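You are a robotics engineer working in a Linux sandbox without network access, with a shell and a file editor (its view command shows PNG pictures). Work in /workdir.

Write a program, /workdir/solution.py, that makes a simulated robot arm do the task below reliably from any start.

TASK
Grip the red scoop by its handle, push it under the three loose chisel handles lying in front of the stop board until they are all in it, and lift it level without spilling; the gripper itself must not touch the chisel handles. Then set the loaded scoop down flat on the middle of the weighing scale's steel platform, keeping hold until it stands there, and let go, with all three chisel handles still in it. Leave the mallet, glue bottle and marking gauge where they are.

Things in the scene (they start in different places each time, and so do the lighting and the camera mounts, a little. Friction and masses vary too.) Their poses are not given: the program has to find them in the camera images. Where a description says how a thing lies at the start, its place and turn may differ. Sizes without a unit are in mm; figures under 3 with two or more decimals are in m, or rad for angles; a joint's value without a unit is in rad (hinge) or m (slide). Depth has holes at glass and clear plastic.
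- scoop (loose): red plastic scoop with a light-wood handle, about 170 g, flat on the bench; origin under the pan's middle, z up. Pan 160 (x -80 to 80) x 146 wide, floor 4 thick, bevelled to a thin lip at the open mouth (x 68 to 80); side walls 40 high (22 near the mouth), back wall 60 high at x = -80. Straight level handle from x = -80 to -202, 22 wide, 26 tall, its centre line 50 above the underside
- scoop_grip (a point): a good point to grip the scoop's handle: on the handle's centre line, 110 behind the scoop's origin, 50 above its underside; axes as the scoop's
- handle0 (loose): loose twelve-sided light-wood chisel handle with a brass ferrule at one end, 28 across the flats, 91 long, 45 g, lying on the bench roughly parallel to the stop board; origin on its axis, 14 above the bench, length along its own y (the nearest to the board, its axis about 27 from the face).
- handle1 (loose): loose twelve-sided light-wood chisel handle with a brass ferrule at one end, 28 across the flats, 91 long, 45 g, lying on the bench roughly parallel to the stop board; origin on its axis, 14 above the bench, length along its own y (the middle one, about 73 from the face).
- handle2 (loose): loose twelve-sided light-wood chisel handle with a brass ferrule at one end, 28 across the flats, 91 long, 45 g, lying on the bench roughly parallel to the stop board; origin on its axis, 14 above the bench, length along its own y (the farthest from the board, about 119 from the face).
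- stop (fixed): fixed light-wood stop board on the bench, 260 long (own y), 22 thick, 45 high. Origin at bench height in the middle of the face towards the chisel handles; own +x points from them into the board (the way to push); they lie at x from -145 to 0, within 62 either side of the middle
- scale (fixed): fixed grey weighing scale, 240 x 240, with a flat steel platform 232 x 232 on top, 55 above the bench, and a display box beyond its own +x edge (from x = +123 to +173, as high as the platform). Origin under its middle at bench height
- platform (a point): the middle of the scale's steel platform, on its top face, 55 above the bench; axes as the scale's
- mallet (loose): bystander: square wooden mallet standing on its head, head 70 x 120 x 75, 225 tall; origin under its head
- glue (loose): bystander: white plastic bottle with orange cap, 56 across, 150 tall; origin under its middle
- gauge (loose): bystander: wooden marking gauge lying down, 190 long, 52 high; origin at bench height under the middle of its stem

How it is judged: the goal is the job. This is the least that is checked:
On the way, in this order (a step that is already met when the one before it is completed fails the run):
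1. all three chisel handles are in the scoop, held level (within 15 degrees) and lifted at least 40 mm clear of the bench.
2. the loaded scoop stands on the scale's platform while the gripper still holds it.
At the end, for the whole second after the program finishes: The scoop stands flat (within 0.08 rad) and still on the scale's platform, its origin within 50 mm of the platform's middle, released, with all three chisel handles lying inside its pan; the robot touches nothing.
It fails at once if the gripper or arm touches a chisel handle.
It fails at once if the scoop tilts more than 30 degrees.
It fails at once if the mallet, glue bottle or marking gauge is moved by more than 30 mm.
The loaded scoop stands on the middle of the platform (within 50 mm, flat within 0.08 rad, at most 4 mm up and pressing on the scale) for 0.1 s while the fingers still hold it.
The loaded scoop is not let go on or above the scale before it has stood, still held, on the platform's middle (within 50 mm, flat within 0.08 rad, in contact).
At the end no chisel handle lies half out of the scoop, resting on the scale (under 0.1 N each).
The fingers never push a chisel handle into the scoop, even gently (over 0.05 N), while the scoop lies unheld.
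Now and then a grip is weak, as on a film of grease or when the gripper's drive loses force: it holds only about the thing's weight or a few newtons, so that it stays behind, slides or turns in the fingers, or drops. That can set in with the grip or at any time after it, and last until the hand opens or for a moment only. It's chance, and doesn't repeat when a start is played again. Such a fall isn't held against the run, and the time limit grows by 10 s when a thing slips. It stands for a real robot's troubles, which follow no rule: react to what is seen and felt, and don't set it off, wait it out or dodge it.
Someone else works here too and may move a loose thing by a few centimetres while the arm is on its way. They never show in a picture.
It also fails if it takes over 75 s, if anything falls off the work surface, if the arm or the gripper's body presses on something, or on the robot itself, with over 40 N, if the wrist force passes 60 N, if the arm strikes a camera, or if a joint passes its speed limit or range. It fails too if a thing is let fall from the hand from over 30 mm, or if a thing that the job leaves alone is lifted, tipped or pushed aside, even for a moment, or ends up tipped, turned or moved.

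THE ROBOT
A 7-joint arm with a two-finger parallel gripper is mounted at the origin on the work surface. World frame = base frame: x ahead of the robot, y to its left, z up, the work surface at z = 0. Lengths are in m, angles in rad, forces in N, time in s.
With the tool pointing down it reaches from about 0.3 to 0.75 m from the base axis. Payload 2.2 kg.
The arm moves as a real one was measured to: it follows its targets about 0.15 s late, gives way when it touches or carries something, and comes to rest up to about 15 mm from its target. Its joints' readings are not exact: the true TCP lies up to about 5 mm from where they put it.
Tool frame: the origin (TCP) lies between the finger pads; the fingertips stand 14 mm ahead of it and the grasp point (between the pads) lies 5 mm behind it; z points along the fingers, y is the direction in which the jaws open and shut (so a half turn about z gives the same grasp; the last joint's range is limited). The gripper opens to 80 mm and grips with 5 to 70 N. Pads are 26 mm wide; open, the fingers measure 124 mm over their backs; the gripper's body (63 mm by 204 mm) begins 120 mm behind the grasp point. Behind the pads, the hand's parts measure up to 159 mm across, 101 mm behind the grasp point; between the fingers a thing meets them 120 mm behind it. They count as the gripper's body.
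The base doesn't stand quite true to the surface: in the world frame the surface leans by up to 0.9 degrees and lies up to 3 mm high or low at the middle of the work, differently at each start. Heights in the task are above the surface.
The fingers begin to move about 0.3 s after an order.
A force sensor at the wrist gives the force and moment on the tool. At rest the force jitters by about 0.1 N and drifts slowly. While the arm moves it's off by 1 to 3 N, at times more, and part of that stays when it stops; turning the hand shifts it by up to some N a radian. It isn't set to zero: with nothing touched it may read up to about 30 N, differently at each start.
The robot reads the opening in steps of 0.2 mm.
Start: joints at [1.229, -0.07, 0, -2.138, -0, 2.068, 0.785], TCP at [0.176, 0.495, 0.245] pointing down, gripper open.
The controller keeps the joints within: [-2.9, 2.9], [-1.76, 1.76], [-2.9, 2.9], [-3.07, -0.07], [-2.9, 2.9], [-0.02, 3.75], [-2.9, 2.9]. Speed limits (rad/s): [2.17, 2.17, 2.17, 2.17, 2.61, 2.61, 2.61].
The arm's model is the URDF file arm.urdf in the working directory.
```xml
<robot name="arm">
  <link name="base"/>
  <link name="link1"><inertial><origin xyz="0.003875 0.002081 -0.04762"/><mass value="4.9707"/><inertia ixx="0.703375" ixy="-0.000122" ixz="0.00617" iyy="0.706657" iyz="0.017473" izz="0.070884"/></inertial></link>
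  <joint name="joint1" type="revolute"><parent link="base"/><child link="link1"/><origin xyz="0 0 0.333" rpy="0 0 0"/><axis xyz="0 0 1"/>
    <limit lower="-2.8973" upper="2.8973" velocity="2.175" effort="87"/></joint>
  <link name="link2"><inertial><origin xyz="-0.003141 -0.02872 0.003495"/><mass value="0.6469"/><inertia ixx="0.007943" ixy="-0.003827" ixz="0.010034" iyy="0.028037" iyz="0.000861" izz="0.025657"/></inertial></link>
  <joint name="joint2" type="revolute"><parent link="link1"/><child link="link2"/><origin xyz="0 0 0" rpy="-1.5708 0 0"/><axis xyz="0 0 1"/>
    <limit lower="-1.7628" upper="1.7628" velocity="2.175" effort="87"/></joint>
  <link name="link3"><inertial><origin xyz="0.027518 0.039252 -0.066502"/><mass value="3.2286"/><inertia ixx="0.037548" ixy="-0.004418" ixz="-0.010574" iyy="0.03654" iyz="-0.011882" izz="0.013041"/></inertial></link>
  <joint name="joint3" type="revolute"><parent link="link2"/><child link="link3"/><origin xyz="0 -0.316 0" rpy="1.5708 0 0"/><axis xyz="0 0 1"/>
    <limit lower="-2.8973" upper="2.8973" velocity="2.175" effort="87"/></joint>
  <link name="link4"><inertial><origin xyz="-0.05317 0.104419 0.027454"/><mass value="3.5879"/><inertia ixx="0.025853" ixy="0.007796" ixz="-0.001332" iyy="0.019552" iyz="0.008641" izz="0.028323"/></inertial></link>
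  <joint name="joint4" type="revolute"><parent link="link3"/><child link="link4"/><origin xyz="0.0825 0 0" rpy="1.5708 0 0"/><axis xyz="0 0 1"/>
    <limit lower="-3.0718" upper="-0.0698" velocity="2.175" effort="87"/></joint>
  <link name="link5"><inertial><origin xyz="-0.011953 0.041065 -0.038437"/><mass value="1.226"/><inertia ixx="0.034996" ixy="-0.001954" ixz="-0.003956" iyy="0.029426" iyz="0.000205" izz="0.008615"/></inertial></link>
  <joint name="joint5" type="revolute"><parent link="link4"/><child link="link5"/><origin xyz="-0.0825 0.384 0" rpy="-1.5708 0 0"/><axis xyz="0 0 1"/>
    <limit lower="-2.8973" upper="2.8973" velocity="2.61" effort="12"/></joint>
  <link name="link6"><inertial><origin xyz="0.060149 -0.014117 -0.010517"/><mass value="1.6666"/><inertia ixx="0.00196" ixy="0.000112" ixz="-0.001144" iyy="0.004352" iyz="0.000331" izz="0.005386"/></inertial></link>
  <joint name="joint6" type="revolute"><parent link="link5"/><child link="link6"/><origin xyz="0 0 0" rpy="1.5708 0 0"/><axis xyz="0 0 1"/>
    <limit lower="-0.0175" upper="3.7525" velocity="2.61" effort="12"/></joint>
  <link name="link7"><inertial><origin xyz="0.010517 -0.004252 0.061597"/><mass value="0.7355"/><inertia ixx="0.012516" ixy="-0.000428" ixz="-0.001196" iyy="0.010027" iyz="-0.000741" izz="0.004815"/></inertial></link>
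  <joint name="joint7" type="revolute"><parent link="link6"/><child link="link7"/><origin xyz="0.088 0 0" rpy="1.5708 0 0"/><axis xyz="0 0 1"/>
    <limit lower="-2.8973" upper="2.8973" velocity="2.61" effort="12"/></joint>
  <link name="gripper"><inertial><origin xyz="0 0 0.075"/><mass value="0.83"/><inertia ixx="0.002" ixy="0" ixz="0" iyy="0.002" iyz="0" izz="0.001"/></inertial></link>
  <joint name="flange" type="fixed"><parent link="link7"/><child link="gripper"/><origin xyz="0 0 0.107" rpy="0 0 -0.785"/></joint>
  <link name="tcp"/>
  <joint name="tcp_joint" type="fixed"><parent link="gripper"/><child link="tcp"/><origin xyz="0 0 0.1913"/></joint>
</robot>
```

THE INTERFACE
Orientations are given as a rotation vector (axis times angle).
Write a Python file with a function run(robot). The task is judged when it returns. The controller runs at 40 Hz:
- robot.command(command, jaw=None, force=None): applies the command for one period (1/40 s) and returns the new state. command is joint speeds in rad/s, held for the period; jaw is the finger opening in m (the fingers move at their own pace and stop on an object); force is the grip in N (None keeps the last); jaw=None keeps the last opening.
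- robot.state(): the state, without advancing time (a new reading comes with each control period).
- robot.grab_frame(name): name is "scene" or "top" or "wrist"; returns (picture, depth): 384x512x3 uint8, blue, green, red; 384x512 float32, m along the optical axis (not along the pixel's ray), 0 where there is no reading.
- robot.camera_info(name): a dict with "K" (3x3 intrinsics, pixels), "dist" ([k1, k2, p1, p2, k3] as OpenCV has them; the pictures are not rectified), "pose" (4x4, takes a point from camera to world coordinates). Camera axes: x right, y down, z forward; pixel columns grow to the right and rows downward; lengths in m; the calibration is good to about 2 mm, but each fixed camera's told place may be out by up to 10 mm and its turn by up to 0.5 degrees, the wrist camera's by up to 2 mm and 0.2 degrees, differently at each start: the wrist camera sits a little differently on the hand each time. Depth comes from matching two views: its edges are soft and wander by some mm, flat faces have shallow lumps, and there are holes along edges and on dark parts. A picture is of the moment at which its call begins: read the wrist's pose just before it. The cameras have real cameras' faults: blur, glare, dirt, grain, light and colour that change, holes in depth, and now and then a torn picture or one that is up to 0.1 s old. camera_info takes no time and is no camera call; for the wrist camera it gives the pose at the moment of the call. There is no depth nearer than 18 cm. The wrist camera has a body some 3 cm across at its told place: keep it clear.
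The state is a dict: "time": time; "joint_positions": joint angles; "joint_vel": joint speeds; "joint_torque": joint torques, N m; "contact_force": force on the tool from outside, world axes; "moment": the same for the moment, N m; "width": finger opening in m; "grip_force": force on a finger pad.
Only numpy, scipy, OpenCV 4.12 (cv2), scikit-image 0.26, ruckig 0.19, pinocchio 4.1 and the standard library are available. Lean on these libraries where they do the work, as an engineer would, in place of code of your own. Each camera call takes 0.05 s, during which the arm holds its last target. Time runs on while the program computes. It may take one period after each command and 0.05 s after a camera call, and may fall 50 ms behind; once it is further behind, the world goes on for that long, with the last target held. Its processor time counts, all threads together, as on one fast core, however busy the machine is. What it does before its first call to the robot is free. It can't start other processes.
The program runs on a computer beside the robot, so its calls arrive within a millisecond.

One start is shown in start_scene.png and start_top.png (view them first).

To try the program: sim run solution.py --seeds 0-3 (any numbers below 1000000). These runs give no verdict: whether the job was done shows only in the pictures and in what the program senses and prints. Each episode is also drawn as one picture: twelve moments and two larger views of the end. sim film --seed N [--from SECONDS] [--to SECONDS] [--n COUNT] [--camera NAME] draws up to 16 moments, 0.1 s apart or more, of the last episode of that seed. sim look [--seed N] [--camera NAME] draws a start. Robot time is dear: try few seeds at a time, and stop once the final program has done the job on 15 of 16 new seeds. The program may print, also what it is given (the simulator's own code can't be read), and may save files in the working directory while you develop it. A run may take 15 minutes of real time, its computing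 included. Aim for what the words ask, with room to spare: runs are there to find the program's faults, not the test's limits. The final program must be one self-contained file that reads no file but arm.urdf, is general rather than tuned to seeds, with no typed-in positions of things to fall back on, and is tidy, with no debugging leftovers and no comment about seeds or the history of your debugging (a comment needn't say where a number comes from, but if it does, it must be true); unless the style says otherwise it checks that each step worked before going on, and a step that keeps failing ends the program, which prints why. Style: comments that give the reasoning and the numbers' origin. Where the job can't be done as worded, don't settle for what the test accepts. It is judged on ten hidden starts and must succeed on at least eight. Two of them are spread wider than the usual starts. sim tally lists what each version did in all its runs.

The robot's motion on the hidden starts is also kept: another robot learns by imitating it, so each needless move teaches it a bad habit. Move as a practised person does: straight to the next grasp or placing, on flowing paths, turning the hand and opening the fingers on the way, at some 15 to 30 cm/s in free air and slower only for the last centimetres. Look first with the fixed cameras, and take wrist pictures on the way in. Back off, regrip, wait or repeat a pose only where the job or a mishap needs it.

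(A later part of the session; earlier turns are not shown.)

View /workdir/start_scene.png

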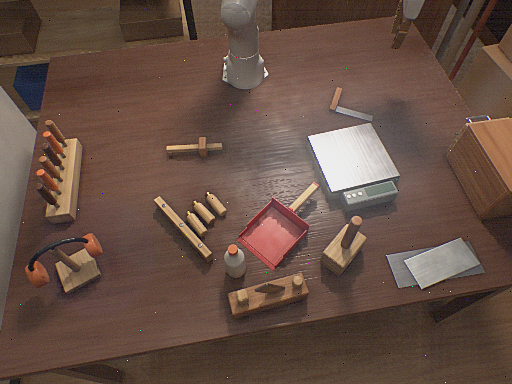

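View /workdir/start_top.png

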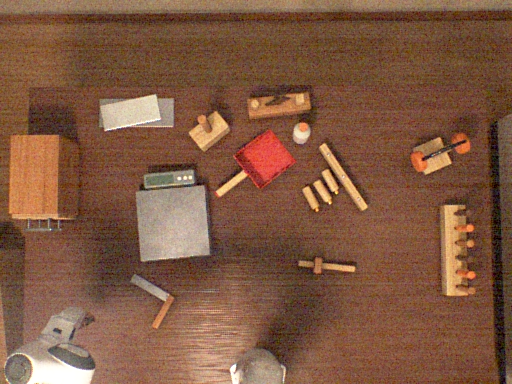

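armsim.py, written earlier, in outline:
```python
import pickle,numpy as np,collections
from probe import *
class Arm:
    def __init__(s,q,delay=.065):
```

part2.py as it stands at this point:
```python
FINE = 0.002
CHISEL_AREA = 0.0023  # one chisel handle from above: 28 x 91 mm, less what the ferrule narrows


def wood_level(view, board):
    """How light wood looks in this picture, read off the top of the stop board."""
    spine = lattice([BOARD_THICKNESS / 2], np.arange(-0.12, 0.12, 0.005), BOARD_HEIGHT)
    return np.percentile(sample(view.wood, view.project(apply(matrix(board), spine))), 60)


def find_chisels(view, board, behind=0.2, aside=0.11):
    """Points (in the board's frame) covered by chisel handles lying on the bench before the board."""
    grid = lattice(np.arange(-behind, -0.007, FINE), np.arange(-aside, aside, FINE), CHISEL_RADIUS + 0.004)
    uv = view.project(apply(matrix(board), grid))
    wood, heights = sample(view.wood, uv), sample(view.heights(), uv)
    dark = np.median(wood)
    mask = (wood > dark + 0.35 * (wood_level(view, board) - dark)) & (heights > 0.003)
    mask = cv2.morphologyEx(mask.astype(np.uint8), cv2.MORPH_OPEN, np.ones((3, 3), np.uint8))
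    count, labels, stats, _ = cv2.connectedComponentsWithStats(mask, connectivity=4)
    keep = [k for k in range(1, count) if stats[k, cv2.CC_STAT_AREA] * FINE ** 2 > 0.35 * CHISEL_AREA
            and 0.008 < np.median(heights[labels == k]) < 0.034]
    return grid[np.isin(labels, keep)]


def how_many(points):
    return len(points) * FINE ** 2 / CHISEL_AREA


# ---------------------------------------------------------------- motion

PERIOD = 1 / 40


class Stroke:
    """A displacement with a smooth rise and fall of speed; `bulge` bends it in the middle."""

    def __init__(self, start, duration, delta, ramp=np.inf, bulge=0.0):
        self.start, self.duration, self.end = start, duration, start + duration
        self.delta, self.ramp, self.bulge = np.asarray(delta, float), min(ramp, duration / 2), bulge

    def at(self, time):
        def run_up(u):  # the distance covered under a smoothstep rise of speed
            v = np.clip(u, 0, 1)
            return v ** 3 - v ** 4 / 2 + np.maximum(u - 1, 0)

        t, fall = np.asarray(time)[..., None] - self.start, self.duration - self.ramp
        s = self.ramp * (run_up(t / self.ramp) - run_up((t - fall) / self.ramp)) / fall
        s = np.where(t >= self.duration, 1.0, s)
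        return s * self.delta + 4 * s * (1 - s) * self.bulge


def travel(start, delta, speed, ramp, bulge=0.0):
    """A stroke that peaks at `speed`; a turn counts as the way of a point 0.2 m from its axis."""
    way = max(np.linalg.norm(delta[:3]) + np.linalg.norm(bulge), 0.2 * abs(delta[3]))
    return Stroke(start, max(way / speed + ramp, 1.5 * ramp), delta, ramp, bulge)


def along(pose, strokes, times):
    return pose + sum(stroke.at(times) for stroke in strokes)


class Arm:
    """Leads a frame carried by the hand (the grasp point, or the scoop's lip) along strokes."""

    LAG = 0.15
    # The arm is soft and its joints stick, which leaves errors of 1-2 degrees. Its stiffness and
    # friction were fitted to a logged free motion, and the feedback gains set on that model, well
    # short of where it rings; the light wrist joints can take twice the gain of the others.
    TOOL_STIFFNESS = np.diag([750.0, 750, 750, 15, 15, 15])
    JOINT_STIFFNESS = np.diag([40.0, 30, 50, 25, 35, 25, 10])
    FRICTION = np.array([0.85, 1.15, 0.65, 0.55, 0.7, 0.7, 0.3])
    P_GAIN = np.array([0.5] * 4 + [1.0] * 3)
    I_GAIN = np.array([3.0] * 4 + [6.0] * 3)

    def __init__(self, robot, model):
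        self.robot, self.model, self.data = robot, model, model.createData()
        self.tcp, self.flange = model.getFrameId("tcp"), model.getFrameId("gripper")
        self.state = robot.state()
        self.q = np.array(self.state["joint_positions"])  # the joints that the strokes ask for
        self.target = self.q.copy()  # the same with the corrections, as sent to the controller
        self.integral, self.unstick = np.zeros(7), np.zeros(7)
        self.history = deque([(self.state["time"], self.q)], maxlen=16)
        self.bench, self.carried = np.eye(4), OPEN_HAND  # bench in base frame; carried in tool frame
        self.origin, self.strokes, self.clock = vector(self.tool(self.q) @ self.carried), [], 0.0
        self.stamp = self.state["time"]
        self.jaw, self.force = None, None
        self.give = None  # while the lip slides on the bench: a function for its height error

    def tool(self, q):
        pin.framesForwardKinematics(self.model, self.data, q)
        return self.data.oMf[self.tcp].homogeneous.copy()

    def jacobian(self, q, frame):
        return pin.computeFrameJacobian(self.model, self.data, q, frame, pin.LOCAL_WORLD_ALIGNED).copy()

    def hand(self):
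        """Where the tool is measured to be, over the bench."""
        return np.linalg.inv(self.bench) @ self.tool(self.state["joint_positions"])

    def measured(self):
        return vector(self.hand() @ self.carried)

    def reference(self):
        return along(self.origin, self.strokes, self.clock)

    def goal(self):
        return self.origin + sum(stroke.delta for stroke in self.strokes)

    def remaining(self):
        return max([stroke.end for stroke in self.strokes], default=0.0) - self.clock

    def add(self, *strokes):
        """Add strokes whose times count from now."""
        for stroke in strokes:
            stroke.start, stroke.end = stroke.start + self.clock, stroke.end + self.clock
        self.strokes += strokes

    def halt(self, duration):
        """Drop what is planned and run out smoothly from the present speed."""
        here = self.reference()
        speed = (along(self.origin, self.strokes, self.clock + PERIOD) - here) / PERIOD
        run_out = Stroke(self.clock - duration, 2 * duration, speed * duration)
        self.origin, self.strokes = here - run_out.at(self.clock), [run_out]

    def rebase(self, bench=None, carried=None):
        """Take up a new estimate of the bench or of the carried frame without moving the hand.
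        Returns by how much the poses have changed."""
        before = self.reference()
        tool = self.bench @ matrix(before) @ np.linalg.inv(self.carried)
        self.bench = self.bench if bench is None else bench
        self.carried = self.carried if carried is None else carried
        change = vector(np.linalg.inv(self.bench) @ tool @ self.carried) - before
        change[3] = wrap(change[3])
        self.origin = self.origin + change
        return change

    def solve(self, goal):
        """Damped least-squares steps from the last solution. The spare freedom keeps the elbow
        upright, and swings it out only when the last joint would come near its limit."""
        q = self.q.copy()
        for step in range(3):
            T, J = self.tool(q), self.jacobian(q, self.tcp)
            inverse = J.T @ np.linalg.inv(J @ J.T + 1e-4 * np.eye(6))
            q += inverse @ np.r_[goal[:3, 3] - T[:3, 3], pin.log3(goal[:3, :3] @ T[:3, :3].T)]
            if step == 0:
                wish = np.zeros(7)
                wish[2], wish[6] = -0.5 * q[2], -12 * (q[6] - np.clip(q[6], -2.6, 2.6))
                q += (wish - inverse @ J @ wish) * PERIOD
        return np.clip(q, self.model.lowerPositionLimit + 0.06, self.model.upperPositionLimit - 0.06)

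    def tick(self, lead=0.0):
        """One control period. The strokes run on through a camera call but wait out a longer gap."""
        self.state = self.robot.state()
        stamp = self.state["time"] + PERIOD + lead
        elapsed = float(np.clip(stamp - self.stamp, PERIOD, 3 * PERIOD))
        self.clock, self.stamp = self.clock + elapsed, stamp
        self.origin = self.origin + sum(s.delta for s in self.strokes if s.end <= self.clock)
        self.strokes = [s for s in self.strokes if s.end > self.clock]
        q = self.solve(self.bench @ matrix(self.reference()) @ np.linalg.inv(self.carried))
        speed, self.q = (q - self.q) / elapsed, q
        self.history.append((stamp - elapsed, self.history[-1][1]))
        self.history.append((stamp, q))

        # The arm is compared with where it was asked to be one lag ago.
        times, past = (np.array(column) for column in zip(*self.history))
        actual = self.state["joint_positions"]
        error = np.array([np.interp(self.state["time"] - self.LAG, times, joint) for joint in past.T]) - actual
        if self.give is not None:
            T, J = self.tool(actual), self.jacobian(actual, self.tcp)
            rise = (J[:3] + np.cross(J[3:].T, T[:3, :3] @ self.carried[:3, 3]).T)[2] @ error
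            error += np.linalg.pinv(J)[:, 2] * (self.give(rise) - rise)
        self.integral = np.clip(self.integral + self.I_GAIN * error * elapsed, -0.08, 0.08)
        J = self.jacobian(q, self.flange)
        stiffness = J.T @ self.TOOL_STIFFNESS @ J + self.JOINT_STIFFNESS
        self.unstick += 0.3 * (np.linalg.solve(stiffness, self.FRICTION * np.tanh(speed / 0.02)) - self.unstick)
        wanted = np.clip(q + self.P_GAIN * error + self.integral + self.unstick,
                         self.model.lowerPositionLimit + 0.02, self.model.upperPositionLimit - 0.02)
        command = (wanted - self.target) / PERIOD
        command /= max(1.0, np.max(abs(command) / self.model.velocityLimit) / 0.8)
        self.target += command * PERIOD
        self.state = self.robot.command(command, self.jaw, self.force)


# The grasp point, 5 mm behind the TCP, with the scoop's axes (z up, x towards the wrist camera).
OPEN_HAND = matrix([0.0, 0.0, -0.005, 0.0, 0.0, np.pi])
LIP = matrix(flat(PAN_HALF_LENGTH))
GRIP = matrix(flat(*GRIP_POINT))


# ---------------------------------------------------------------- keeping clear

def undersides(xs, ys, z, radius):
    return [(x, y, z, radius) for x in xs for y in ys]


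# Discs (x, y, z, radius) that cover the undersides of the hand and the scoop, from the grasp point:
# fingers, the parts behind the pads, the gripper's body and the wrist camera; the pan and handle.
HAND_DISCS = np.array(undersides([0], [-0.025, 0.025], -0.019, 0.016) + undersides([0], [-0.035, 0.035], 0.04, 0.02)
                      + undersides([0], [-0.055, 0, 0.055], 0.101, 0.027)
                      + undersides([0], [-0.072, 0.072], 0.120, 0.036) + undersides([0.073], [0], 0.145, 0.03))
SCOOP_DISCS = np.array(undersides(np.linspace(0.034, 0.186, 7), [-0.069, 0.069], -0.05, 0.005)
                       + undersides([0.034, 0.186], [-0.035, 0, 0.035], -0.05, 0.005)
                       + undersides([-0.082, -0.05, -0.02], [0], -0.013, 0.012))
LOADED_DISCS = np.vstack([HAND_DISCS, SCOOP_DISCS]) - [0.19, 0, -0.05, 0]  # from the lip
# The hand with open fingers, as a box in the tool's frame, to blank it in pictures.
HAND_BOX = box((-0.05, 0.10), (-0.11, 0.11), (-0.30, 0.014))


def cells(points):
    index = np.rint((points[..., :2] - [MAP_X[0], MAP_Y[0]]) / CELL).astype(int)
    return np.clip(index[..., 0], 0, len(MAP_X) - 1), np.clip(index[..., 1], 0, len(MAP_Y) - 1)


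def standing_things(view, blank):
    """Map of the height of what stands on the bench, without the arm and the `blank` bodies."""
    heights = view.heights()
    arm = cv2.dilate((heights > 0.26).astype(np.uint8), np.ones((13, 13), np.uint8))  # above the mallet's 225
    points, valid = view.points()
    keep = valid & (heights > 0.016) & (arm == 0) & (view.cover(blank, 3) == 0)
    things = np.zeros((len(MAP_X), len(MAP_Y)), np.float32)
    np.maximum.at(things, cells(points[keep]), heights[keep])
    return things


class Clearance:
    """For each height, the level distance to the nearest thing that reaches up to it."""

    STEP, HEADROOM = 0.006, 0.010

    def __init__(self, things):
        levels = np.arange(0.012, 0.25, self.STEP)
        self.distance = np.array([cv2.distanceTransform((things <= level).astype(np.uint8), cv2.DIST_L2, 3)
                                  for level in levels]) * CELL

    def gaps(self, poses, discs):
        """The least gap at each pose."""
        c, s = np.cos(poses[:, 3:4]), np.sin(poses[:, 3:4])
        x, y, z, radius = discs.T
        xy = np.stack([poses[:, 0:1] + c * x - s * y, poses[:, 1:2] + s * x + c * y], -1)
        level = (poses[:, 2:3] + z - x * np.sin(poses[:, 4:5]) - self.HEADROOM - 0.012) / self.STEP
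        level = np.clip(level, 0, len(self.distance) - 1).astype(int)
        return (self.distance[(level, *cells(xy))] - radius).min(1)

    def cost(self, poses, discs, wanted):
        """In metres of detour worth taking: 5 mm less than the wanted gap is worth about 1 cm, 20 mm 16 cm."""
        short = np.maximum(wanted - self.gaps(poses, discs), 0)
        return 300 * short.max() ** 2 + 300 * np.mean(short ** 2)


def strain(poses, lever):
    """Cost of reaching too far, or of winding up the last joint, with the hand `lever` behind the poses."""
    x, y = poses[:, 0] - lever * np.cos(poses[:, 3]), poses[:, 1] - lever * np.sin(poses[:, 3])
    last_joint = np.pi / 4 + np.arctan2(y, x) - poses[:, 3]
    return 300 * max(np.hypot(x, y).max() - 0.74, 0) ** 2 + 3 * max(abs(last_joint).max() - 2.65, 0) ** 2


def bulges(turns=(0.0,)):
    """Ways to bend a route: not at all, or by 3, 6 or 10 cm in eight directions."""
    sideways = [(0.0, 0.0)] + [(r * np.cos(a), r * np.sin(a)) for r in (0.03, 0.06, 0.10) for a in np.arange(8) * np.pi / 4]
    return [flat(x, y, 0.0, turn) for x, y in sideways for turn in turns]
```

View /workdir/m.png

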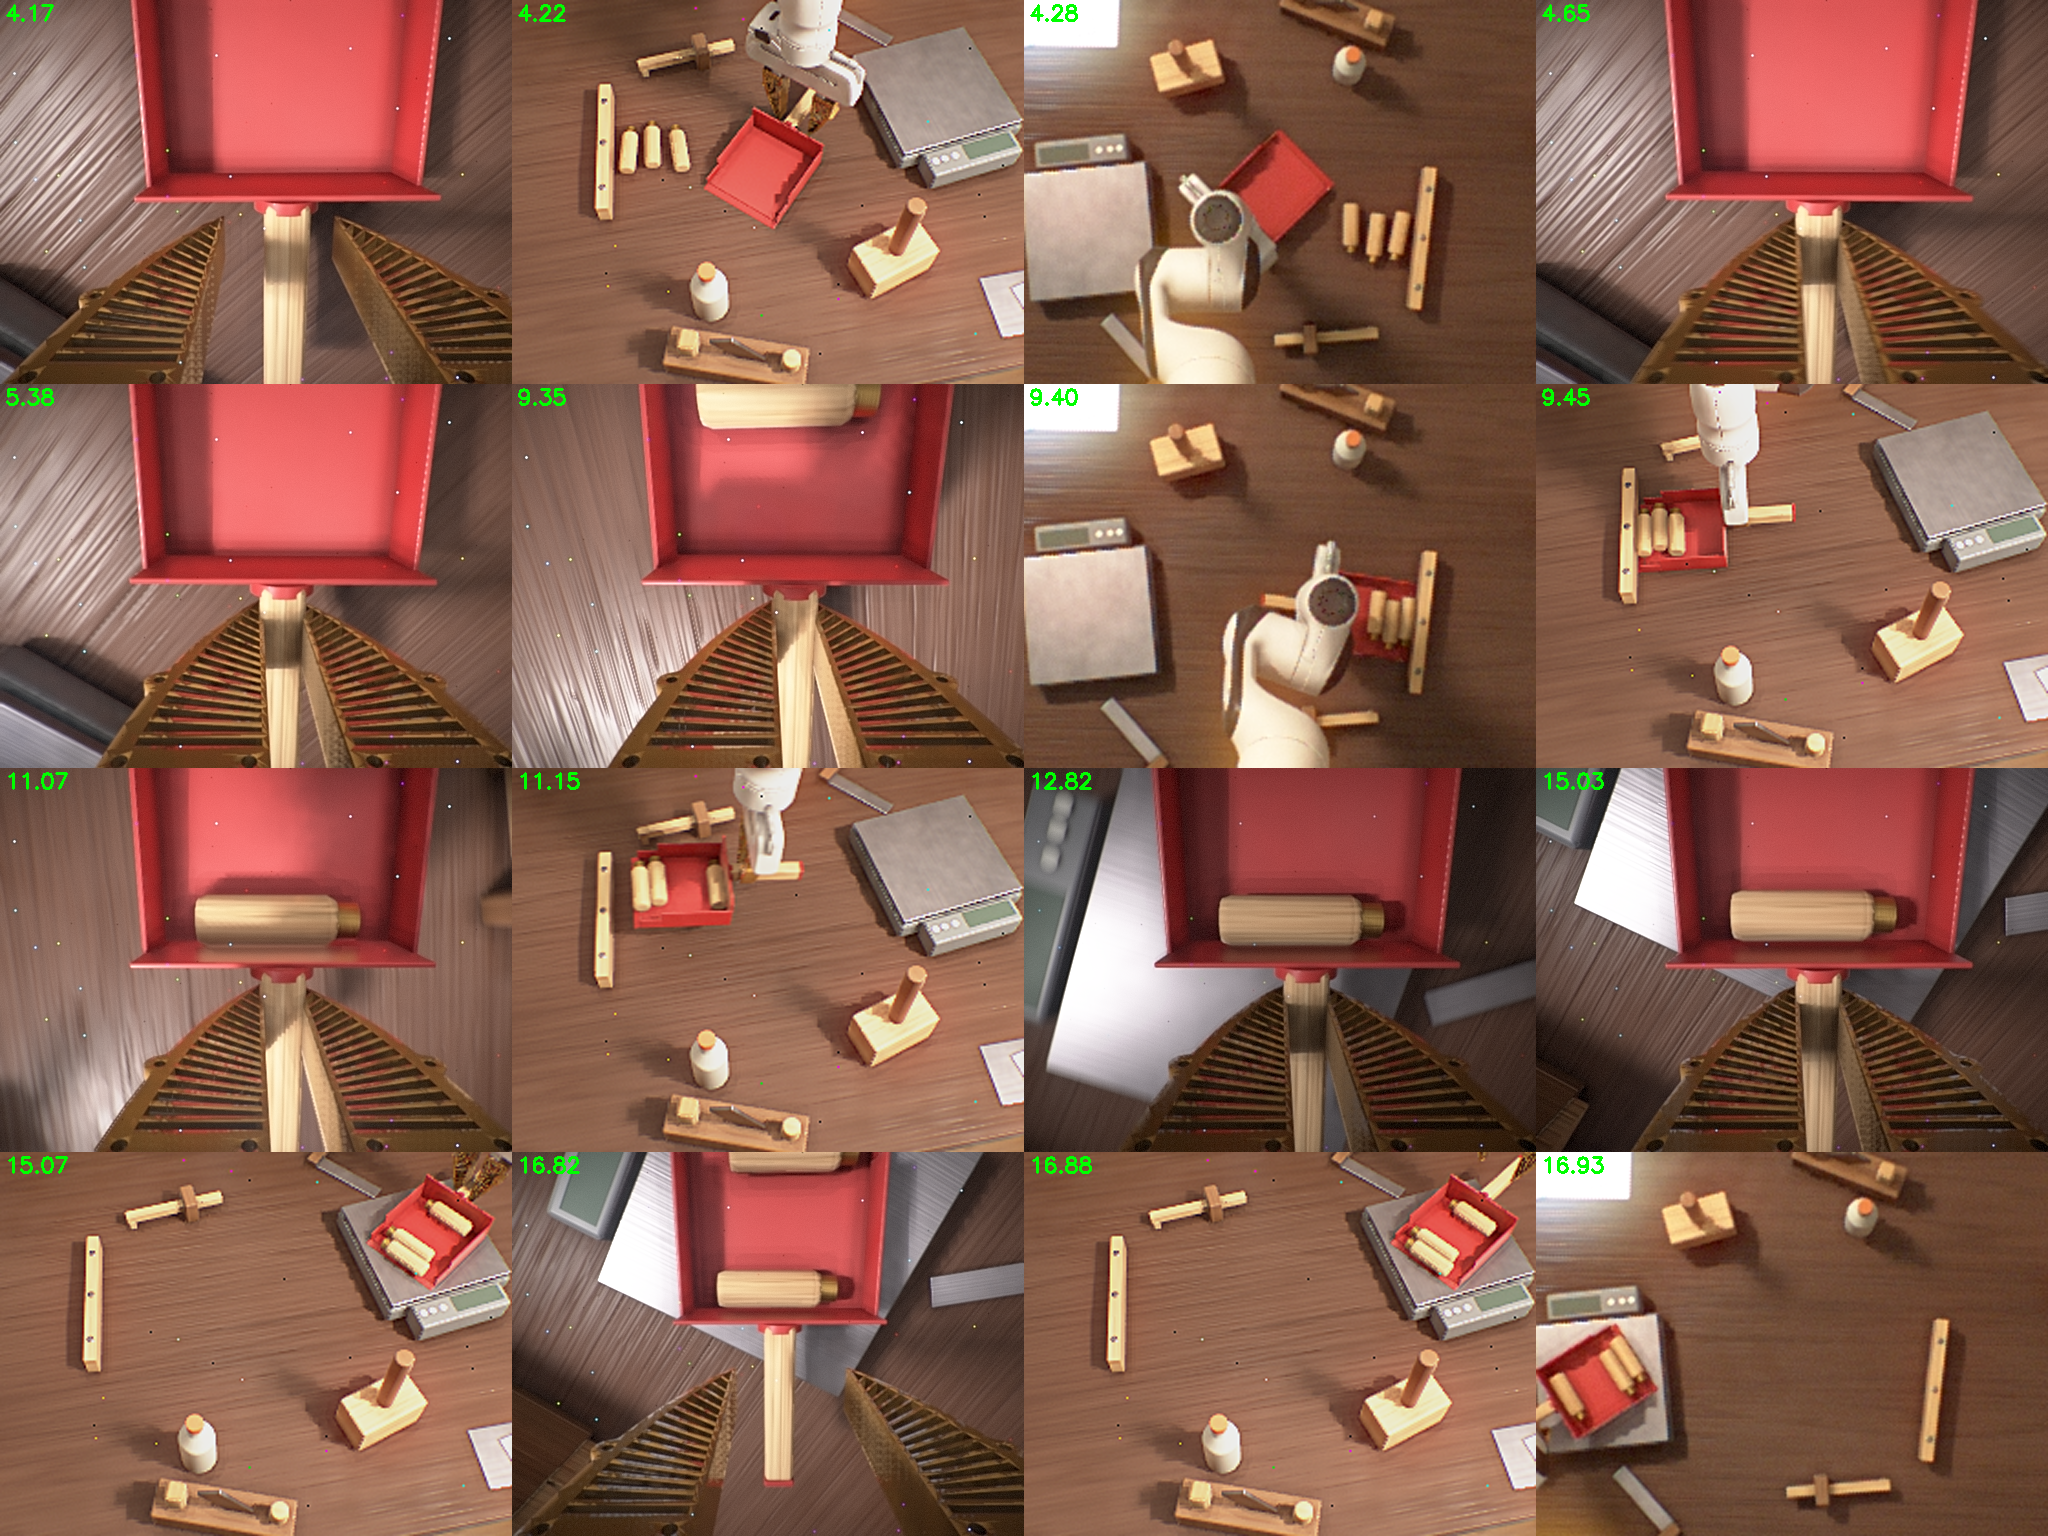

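```bash
cd /workdir; cat part1.py part2.py > lib.py; cat > t2.py <<'E'
from lib import *
import pickle,time
np.set_printoptions(precision=1,suppress=True,linewidth=200)
m=pin.buildModelFromUrdf('arm.urdf');D=m.createData();F=m.getFrameId('tcp')
def fk(q): pin.framesForwardKinematics(m,D,q);return D.oMf[F].homogeneous.copy()
log,fr=pickle.load(open('logs/4826.pkl','rb'));C=log[-1][4]
for n,i,st,f in fr:
    if n!='wrist' or not 4<st['time']<16:continue
    v=View(*f,i,pixel_rays(i));v.pose=np.linalg.inv(fk(st['joint_positions'])@C@np.linalg.inv(LIP))@v.pose
    hid=(v.depth<.165).astype('u1');hid[:205]=0
    print('%.2f'%st['time'],vector(v.pose)*1000)
    for fr_,h in(((0,1,3),False),((0,1,2,3,4),False),((0,1,2,3,4,5),False)):
        t=time.process_time();p,s=fit_scoop(v,np.zeros(6),(.012,.004),fr_,hid,h);print('   ',p*1000,round(s,2),round(time.process_time()-t,3))
    p,s=fit_scoop(v,np.zeros(6),(.012,.004),(0,1,3),None,True);print('   h',p*1000,round(s,2))
    g=lattice(np.arange(-.076,.02,FINE),np.arange(-.064,.064,FINE),.022);uv=v.project(g);H=sample(v.heights(),uv);W=sample(v.wood,uv);R=sample(v.red,uv)
    print('    count',((H>.016)&(R<.15)).sum()*FINE**2/.0023,(R<.15).sum()*FINE**2/.0023,np.percentile(R,[5,20,50,90])*100, 'holes',(sample((v.depth==0).astype('u1'),uv)>0).mean())
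for st,*_ in log[180::6]:
    T=fk(st['joint_positions']);x,y=T[:3,0],-T[:3,1];F_,M=st['contact_force'],st['moment']
    print('%.1f:%.2f'%(st['time'],(M-np.cross(.137*T[:3,2],F_))@y),end=' ')
E
OMP_NUM_THREADS=1 python3 t2.py
```

```text
4.17 [  -34.5    15.1   216.4 -1575.8    -3.   2887.6]
    [0.1 0.  0.  0.4 0.  0. ] 0.96 0.011
    [-0.  -0.2 -1.4  0.1 -6.   0. ] 0.99 0.01
    [ -0.1  -0.2  -1.6   2.3  -6.3 -10.2] 0.99 0.01
   h [ 0.   0.   0.  -2.6  0.   0. ] 0.77
    count 0.0 0.11130434782608695 [43.9 50.4 53.4 58.6] holes 0.001953125
4.65 [  -34.5    15.1   216.4 -1575.8    -3.   2887.6]
    [  0.4   1.    0.  -11.3   0.    0. ] 0.99 0.009
    [  0.7   0.9  -0.6 -11.4 -10.2   0. ] 1.0 0.01
    [  0.7   0.9  -0.7  -9.6 -10.9  -8. ] 1.0 0.01
   h [  0.4   1.    0.  -17.    0.    0. ] 0.69
    count 0.0 0.11130434782608695 [43.2 50.8 53.6 59. ] holes 0.0032552083333333335
5.38 [  -34.5    15.1   216.4 -1575.8    -3.   2887.6]
    [  0.6   1.    0.  -10.7   0.    0. ] 0.97 0.01
    [  0.9   0.9  -0.9 -10.3 -13.9   0. ] 1.0 0.01
    [  1.    0.8  -0.9  -6.8 -16.9 -14.7] 0.99 0.01
   h [  0.5   1.    0.  -15.7   0.    0. ] 0.62
    count 0.0 0.11130434782608695 [44.1 49.5 53.  58.8] holes 0.0006510416666666666
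9.35 [  -34.5    15.1   216.4 -1575.8    -3.   2887.6]
    [  0.7   1.4   0.  -10.6   0.    0. ] 0.94 0.005
    [  1.8   1.4   0.7 -10.1 -22.2   0. ] 0.94 0.009
    [  1.8   1.3   0.6  -7.7 -23.2 -11.3] 0.94 0.01
   h [  0.6   1.4   0.  -11.9   0.    0. ] 0.66
    count 0.017391304347826087 0.9008695652173914 [-8.3 39.5 51.5 59. ] holes 0.14615885416666666
11.07 [  -34.5    15.1   216.4 -1575.8    -3.   2887.6]
    [ 1.   1.9  0.  -4.7  0.   0. ] 0.94 0.009
    [ 0.4  1.7 -2.2 -5.9  1.6  0. ] 0.94 0.009
    [ 0.4  1.8 -2.1 -7.8  3.1  9.6] 0.94 0.01
   h [ 0.9  1.9  0.  -7.   0.   0. ] 0.64
    count 0.9756521739130435 1.0869565217391304 [ 0.  14.2 50.9 57.8] holes 0.0009765625
12.82 [  -34.5    15.1   216.4 -1575.8    -3.   2887.6]
    [ 1.   1.9  0.  -5.8  0.   0. ] 0.96 0.009
    [ 0.6  1.8 -2.2 -3.8 -4.4  0. ] 0.99 0.008
    [  0.6   1.6  -2.4   3.8  -7.4 -35.9] 0.99 0.006
   h [  0.9   1.9   0.  -13.1   0.    0. ] 0.7
    count 1.0504347826086955 1.168695652173913 [ 0.6  7.1 53.3 58.2] holes 0.0016276041666666667
15.03 [  -34.5    15.1   216.4 -1575.8    -3.   2887.6]
    [ 0.7  1.8  0.  -4.4  0.   0. ] 0.96 0.01
    [ 0.5  1.7 -1.4 -3.8 -4.1  0. ] 0.94 0.01
    [ 0.5  1.8 -1.3 -4.3 -4.1  2.2] 0.94 0.011
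   h [  0.6   1.8   0.  -12.3   0.    0. ] 0.7
    count 1.026086956521739 1.146086956521739 [ 0.1  7.4 53.7 58.2] holes 0.0026041666666666665
5.2:0.44 5.3:0.51 5.5:0.52 5.7:0.26 5.8:0.38 6.0:0.29 6.2:0.33 6.3:0.23 6.5:0.25 6.6:0.22 6.8:0.20 6.9:-0.10 7.0:-0.25 7.2:-0.16 7.3:-0.09 7.5:-0.09 7.7:-0.02 7.8:0.21 8.0:0.03 8.1:0.07 8.2:-0.00 8.4:0.23 8.6:0.12 8.7:0.11 8.8:0.21 9.0:0.25 9.2:0.20 9.3:0.19 9.6:0.71 9.8:0.86 9.9:0.78 10.1:0.60 10.2:0.79 10.3:0.88 10.5:1.26 10.7:0.90 10.8:0.82 10.9:0.79 11.2:0.90 11.3:0.87 11.5:0.89 11.7:1.04 11.8:0.86 11.9:0.84 12.1:0.97 12.2:0.96 12.4:0.96 12.6:1.02 12.7:0.86 12.9:0.95 13.1:1.03 13.2:0.95 13.3:1.07 13.5:0.93 13.7:0.97 13.8:0.82 13.9:0.72 14.1:0.63 14.2:0.59 14.4:0.53 14.6:0.22 14.7:0.03 14.8:0.04 15.0:0.03 15.2:0.00 15.4:-0.05 15.6:0.37 15.7:0.37 15.8:0.36 16.0:0.39 16.1:0.33 16.3:0.37 16.4:0.28 16.6:0.26 16.8:0.38
```

```bash
cd /workdir; cat > ident2.py <<'E'
from armsim import *
log,fr=pickle.load(open('logs/4826.pkl','rb'))
t=np.array([l[0]['time'] for l in log]);Q=np.array([l[0]['joint_positions'] for l in log]);V=np.array([l[0]['joint_vel'] for l in log])
QD=np.array([1.229,-.07,0,-2.138,0,2.068,.785])+np.cumsum([l[1] for l in log],0)/40
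tt=np.arange(t[0],t[-1],.025);QDu=QD[np.searchsorted(t,tt+1e-6)-1]
A=np.gradient(V,t,axis=0);free=(t<4.5)|((t>5)&(t<6.8))|((t>10.7)&(t<14.2))|(t>15.7)
for delay in (.05,.06,.07,.08,.09):
  R=[];MA=[]
  for k in range(len(t)):
    J=pin.computeFrameJacobian(m,D,Q[k],F,pin.LOCAL_WORLD_ALIGNED).copy();J[:3]+=np.cross(J[3:].T,-.1913*fk(Q[k])[:3,2]).T
    qd=np.array([np.interp(t[k]-delay,tt,QDu[:,j]) for j in range(7)]);M=pin.crba(m,D,Q[k])+np.eye(7)*.1
    R.append((J.T@Kx@J+Kq)@(qd-Q[k])-(J.T@Dx@J+Dq)@V[k]-M@A[k]+(J[:3].T@[0,0,-3 if 10<t[k]<15 else -1.7 if 5<t[k]<7 else 0]));MA.append(M@A[k])
  R=np.array(R);MA=np.array(MA);print('delay',delay)
  for j in range(7):
    k=free&(abs(V[:,j])>.02);X=np.c_[np.sign(V[k,j]),V[k,j],np.ones(k.sum()),MA[k,j]];c=np.linalg.lstsq(X,R[k,j],rcond=None)[0];print(j,c,np.std(X@c-R[k,j]).round(3),k.sum(),(V[k,j]>0).sum())
E
python3 ident2.py
```

```text
delay 0.05
0 [0.94 6.32 0.21 0.25] 0.341 319 134
1 [ 1.56  1.5  -1.26  0.24] 0.318 304 184
2 [ 0.58  8.3  -0.01 -0.15] 0.498 307 159
3 [0.79 1.78 0.73 0.13] 0.24 288 157
4 [ 1.03  0.21 -0.03  0.5 ] 0.168 222 120
5 [0.83 0.31 0.28 0.12] 0.081 271 138
6 [ 0.34  0.66 -0.05 -0.06] 0.087 308 234
delay 0.06
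0 [0.99 3.17 0.17 0.02] 0.199 319 134
1 [ 1.56  0.62 -1.24  0.13] 0.18 304 184
2 [ 0.7   3.43  0.08 -0.11] 0.235 307 159
3 [0.71 1.31 0.72 0.07] 0.122 288 157
4 [ 1.   -0.1  -0.05  0.06] 0.156 222 120
5 [ 0.87  0.15  0.26 -0.18] 0.073 271 138
6 [ 0.37  0.33 -0.06 -0.36] 0.033 308 234
delay 0.07
0 [ 1.04  0.02  0.13 -0.22] 0.29 319 134
1 [ 1.55 -0.26 -1.22  0.03] 0.143 304 184
2 [ 0.83 -1.44  0.16 -0.08] 0.296 307 159
3 [0.64 0.83 0.71 0.02] 0.107 288 157
4 [ 0.98 -0.41 -0.06 -0.39] 0.152 222 120
5 [ 0.92 -0.02  0.25 -0.49] 0.083 271 138
6 [ 0.39  0.01 -0.06 -0.65] 0.035 308 234
delay 0.08
0 [ 1.09 -3.19  0.08 -0.46] 0.408 319 134
1 [ 1.55 -1.18 -1.19 -0.08] 0.233 304 184
2 [ 0.97 -6.51  0.23 -0.05] 0.522 307 159
3 [ 0.56  0.34  0.71 -0.02] 0.206 288 157
4 [ 0.95 -0.75 -0.07 -0.8 ] 0.155 222 120
5 [ 0.97 -0.19  0.23 -0.78] 0.106 271 138
6 [ 0.41 -0.33 -0.07 -0.92] 0.082 308 234
delay 0.09
0 [ 1.13 -6.45  0.02 -0.72] 0.549 319 134
1 [ 1.54 -2.15 -1.16 -0.18] 0.372 304 184
2 [  1.14 -11.8    0.3   -0.02] 0.794 307 159
3 [ 0.48 -0.17  0.7  -0.05] 0.332 288 157
4 [ 0.93 -1.13 -0.08 -1.18] 0.165 222 120
5 [ 1.02 -0.38  0.21 -1.04] 0.137 271 138
6 [ 0.44 -0.67 -0.08 -1.16] 0.134 308 234
```

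```bash
cd /workdir; python3 - <<'E'
s=open('part2.py').read()
s=s.replace("""        speed, self.q = (q - self.q) / elapsed, q
""","""        speed, self.q = (q - self.q) / elapsed, q
        acceleration, self.speed = (speed - self.speed) / elapsed, speed
""")
s=s.replace("self.integral, self.unstick = np.zeros(7), np.zeros(7)","self.speed, self.integral, self.unstick = np.zeros(7), np.zeros(7), np.zeros(7)")
s=s.replace("""        self.unstick += 0.3 * (np.linalg.solve(stiffness, self.FRICTION * np.tanh(speed / 0.02)) - self.unstick)
""","""        damping = J.T @ np.diag([37,37,37,2,2,2.]) @ J + np.diag([4,6,5,5,3,2,1.])
        torque = self.FRICTION * np.tanh(speed / self.VS) + self.FD * damping @ speed + self.FA * pin.crba(self.model, self.data, q) @ acceleration
        self.unstick += self.AL * (np.linalg.solve(stiffness, torque) - self.FD * self.TAU * speed - self.unstick)
""")
open('lib.py','w').write(open('part1.py').read()+s)
E
cat > tune2.py <<'E'
import armsim,lib,numpy as np,pinocchio as pin
from lib import *
armsim.fc=np.array([1.,1.55,.75,.68,1,.9,.38]);armsim.bias=np.array([.15,-1.2,.1,.7,-.05,.25,-.06])
class R:
    def __init__(s,dl):
        s.t=0;s.qd=np.array([1.229,-.07,0,-2.138,0,2.068,.785]);s.a=armsim.Arm(s.qd,dl);s.Q=[]
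    def state(s):return {'time':s.t,'joint_positions':s.a.q.copy()}
    def command(s,c,*a):s.qd=s.qd+c/40;s.Q.append(s.a.step(s.qd).copy());s.t+=.025;return s.state()
def trial(lead=True,dl=.065,**kw):
    r=R(dl);a=Arm(r,pin.buildModelFromUrdf('arm.urdf'));a.__dict__.update(dict(VS=.02,FD=0,FA=0,AL=.3,TAU=.085),**kw)
    a.rebase(carried=OPEN_HAND@matrix(flat(.19,0,-.05)));o=a.goal()
    S=[travel(0,(flat(.633,-.074,0,-.75)-o)*[1,1,0,1,1,1],.28,.7),Stroke(1,2.2,flat(z=.075-o[2])),Stroke(3.3,1.15,flat(z=-.075)),Stroke(5,.6,flat(z=.02)),travel(5.25,flat(-.135,-.05,0,-.9,.05),.2,.55),Stroke(6.4,.7,flat(z=-.02)),travel(7.1,flat(-.015,-.15),.1,.4),Stroke(9.3,1.,flat(z=.06,pitch=-.38)),Stroke(10.5,1.,flat(z=.025,pitch=.25)),travel(10.8,flat(.05,.53,0,.7),.22,.8),Stroke(13.5,1.2,flat(z=-.03,pitch=.08))]
    import copy;S0=copy.deepcopy(S);a.add(*S);pics=[2.2,2.6,5.7,11.8,13];E=[];ck=[]
    while a.clock<15.5:
        if pics and a.clock>pics[0]:
            pics.pop(0);a.tick(PERIOD if lead else 0);r.command(np.zeros(7));r.command(np.zeros(7));ck+=[a.clock]*3
            if not lead:a.stamp+=.05
        else:a.tick();ck.append(a.clock)
    P=np.array([vector(a.tool(q)@a.carried) for q in r.Q]);t=np.arange(1,len(P)+1)/40;ck=np.array(ck) if not lead else t
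    ref=along(o,S0,np.interp(t-a.LAG,t,ck));e=(P-ref)[:,:3]*1e3;acc=np.linalg.norm(np.diff(P[:,:3],2,axis=0),axis=1)*1600
    w=lambda a,b:(ck>a)&(ck<b)
    print(lead,dl,kw,'\n    rms %.2f'%np.sqrt((e**2).sum(1).mean()),'grasp',abs(e[w(4.4,5)]).max(0),'swing',abs(e[w(6.4,7.3)]).max(0),'push',abs(e[w(7.3,9.3)]).max(0),'rock',abs(e[w(9.3,11)]).max(0),'acc rms %.2f carry max %.2f'%(np.sqrt((acc**2).mean()),acc[w(11,14)[1:-1]].max()))
trial();trial(False)
trial(FD=1);trial(FD=1,AL=.5);trial(FD=1,FA=1,AL=.5);trial(FD=1,FA=1,AL=.5,VS=.04);trial(FD=1,FA=1,AL=.5,dl=.085);trial(False,FD=1,FA=1,AL=.5)
w=lambda a,b:np.array([a]*4+[b]*3)
trial(FD=1,FA=1,AL=.5,P_GAIN=w(.2,1),I_GAIN=w(2.5,5));trial(FD=1,FA=1,AL=.5,P_GAIN=w(.3,.6),I_GAIN=w(2.5,4));trial(FD=1,FA=1,AL=.5,P_GAIN=w(.3,.6),I_GAIN=w(2.5,4),FRICTION=armsim.fc)
E
OMP_NUM_THREADS=1 python3 tune2.py
```

```text
True 0.065 {} 
    rms 3.13 grasp [0.49 1.33 2.13] swing [5.21 2.24 0.76] push [2.5  3.32 0.9 ] rock [3.73 6.03 4.64] acc rms 0.36 carry max 0.82
False 0.065 {} 
    rms 3.20 grasp [0.86 1.54 2.69] swing [5.53 2.41 0.71] push [2.7 3.4 1.2] rock [3.68 5.86 4.65] acc rms 0.40 carry max 1.26
True 0.065 {'FD': 1} 
    rms 2.43 grasp [0.58 0.86 2.03] swing [3.09 1.09 0.92] push [2.25 2.   1.02] rock [4.36 5.06 5.38] acc rms 0.36 carry max 0.85
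True 0.065 {'FD': 1, 'AL': 0.5} 
    rms 2.56 grasp [0.43 0.9  2.34] swing [3.28 1.01 0.82] push [2.33 2.01 0.95] rock [5.61 6.27 5.61] acc rms 0.37 carry max 0.88
True 0.065 {'FD': 1, 'FA': 1, 'AL': 0.5} 
    rms 2.60 grasp [0.96 0.71 2.17] swing [2.28 1.1  2.27] push [2.3  2.01 1.62] rock [5.09 3.01 4.97] acc rms 0.36 carry max 0.85
True 0.065 {'FD': 1, 'FA': 1, 'AL': 0.5, 'VS': 0.04} 
    rms 2.75 grasp [1.35 0.67 2.59] swing [2.41 1.19 2.98] push [2.46 2.26 1.96] rock [4.1  3.11 4.73] acc rms 0.35 carry max 0.88
True 0.085 {'FD': 1, 'FA': 1, 'AL': 0.5} 
    rms 2.32 grasp [0.85 0.84 1.47] swing [3.12 1.41 2.58] push [2.08 2.19 1.19] rock [4.6  3.64 3.31] acc rms 0.37 carry max 0.98
False 0.065 {'FD': 1, 'FA': 1, 'AL': 0.5} 
    rms 2.69 grasp [1.43 0.76 2.21] swing [1.7  1.23 1.97] push [2.36 1.64 1.71] rock [5.08 3.13 5.01] acc rms 0.40 carry max 1.39
True 0.065 {'FD': 1, 'FA': 1, 'AL': 0.5, 'P_GAIN': array([0.2, 0.2, 0.2, 0.2, 1. , 1. , 1. ]), 'I_GAIN': array([2.5, 2.5, 2.5, 2.5, 5. , 5. , 5. ])} 
    rms 3.05 grasp [1.76 0.63 2.21] swing [2.97 1.04 2.97] push [2.64 2.02 2.13] rock [5.44 3.79 5.29] acc rms 0.34 carry max 0.81
True 0.065 {'FD': 1, 'FA': 1, 'AL': 0.5, 'P_GAIN': array([0.3, 0.3, 0.3, 0.3, 0.6, 0.6, 0.6]), 'I_GAIN': array([2.5, 2.5, 2.5, 2.5, 4. , 4. , 4. ])} 
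    rms 2.65 grasp [1.02 0.66 1.96] swing [2.13 0.65 2.44] push [2.52 1.92 1.77] rock [3.79 3.96 3.93] acc rms 0.30 carry max 0.80
True 0.065 {'FD': 1, 'FA': 1, 'AL': 0.5, 'P_GAIN': array([0.3, 0.3, 0.3, 0.3, 0.6, 0.6, 0.6]), 'I_GAIN': array([2.5, 2.5, 2.5, 2.5, 4. , 4. , 4. ]), 'FRICTION': array([1.  , 1.55, 0.75, 0.68, 1.  , 0.9 , 0.38])} 
    rms 2.33 grasp [0.69 0.7  2.08] swing [1.58 0.55 2.  ] push [2.35 1.96 1.63] rock [3.73 2.79 3.43] acc rms 0.28 carry max 0.80
```

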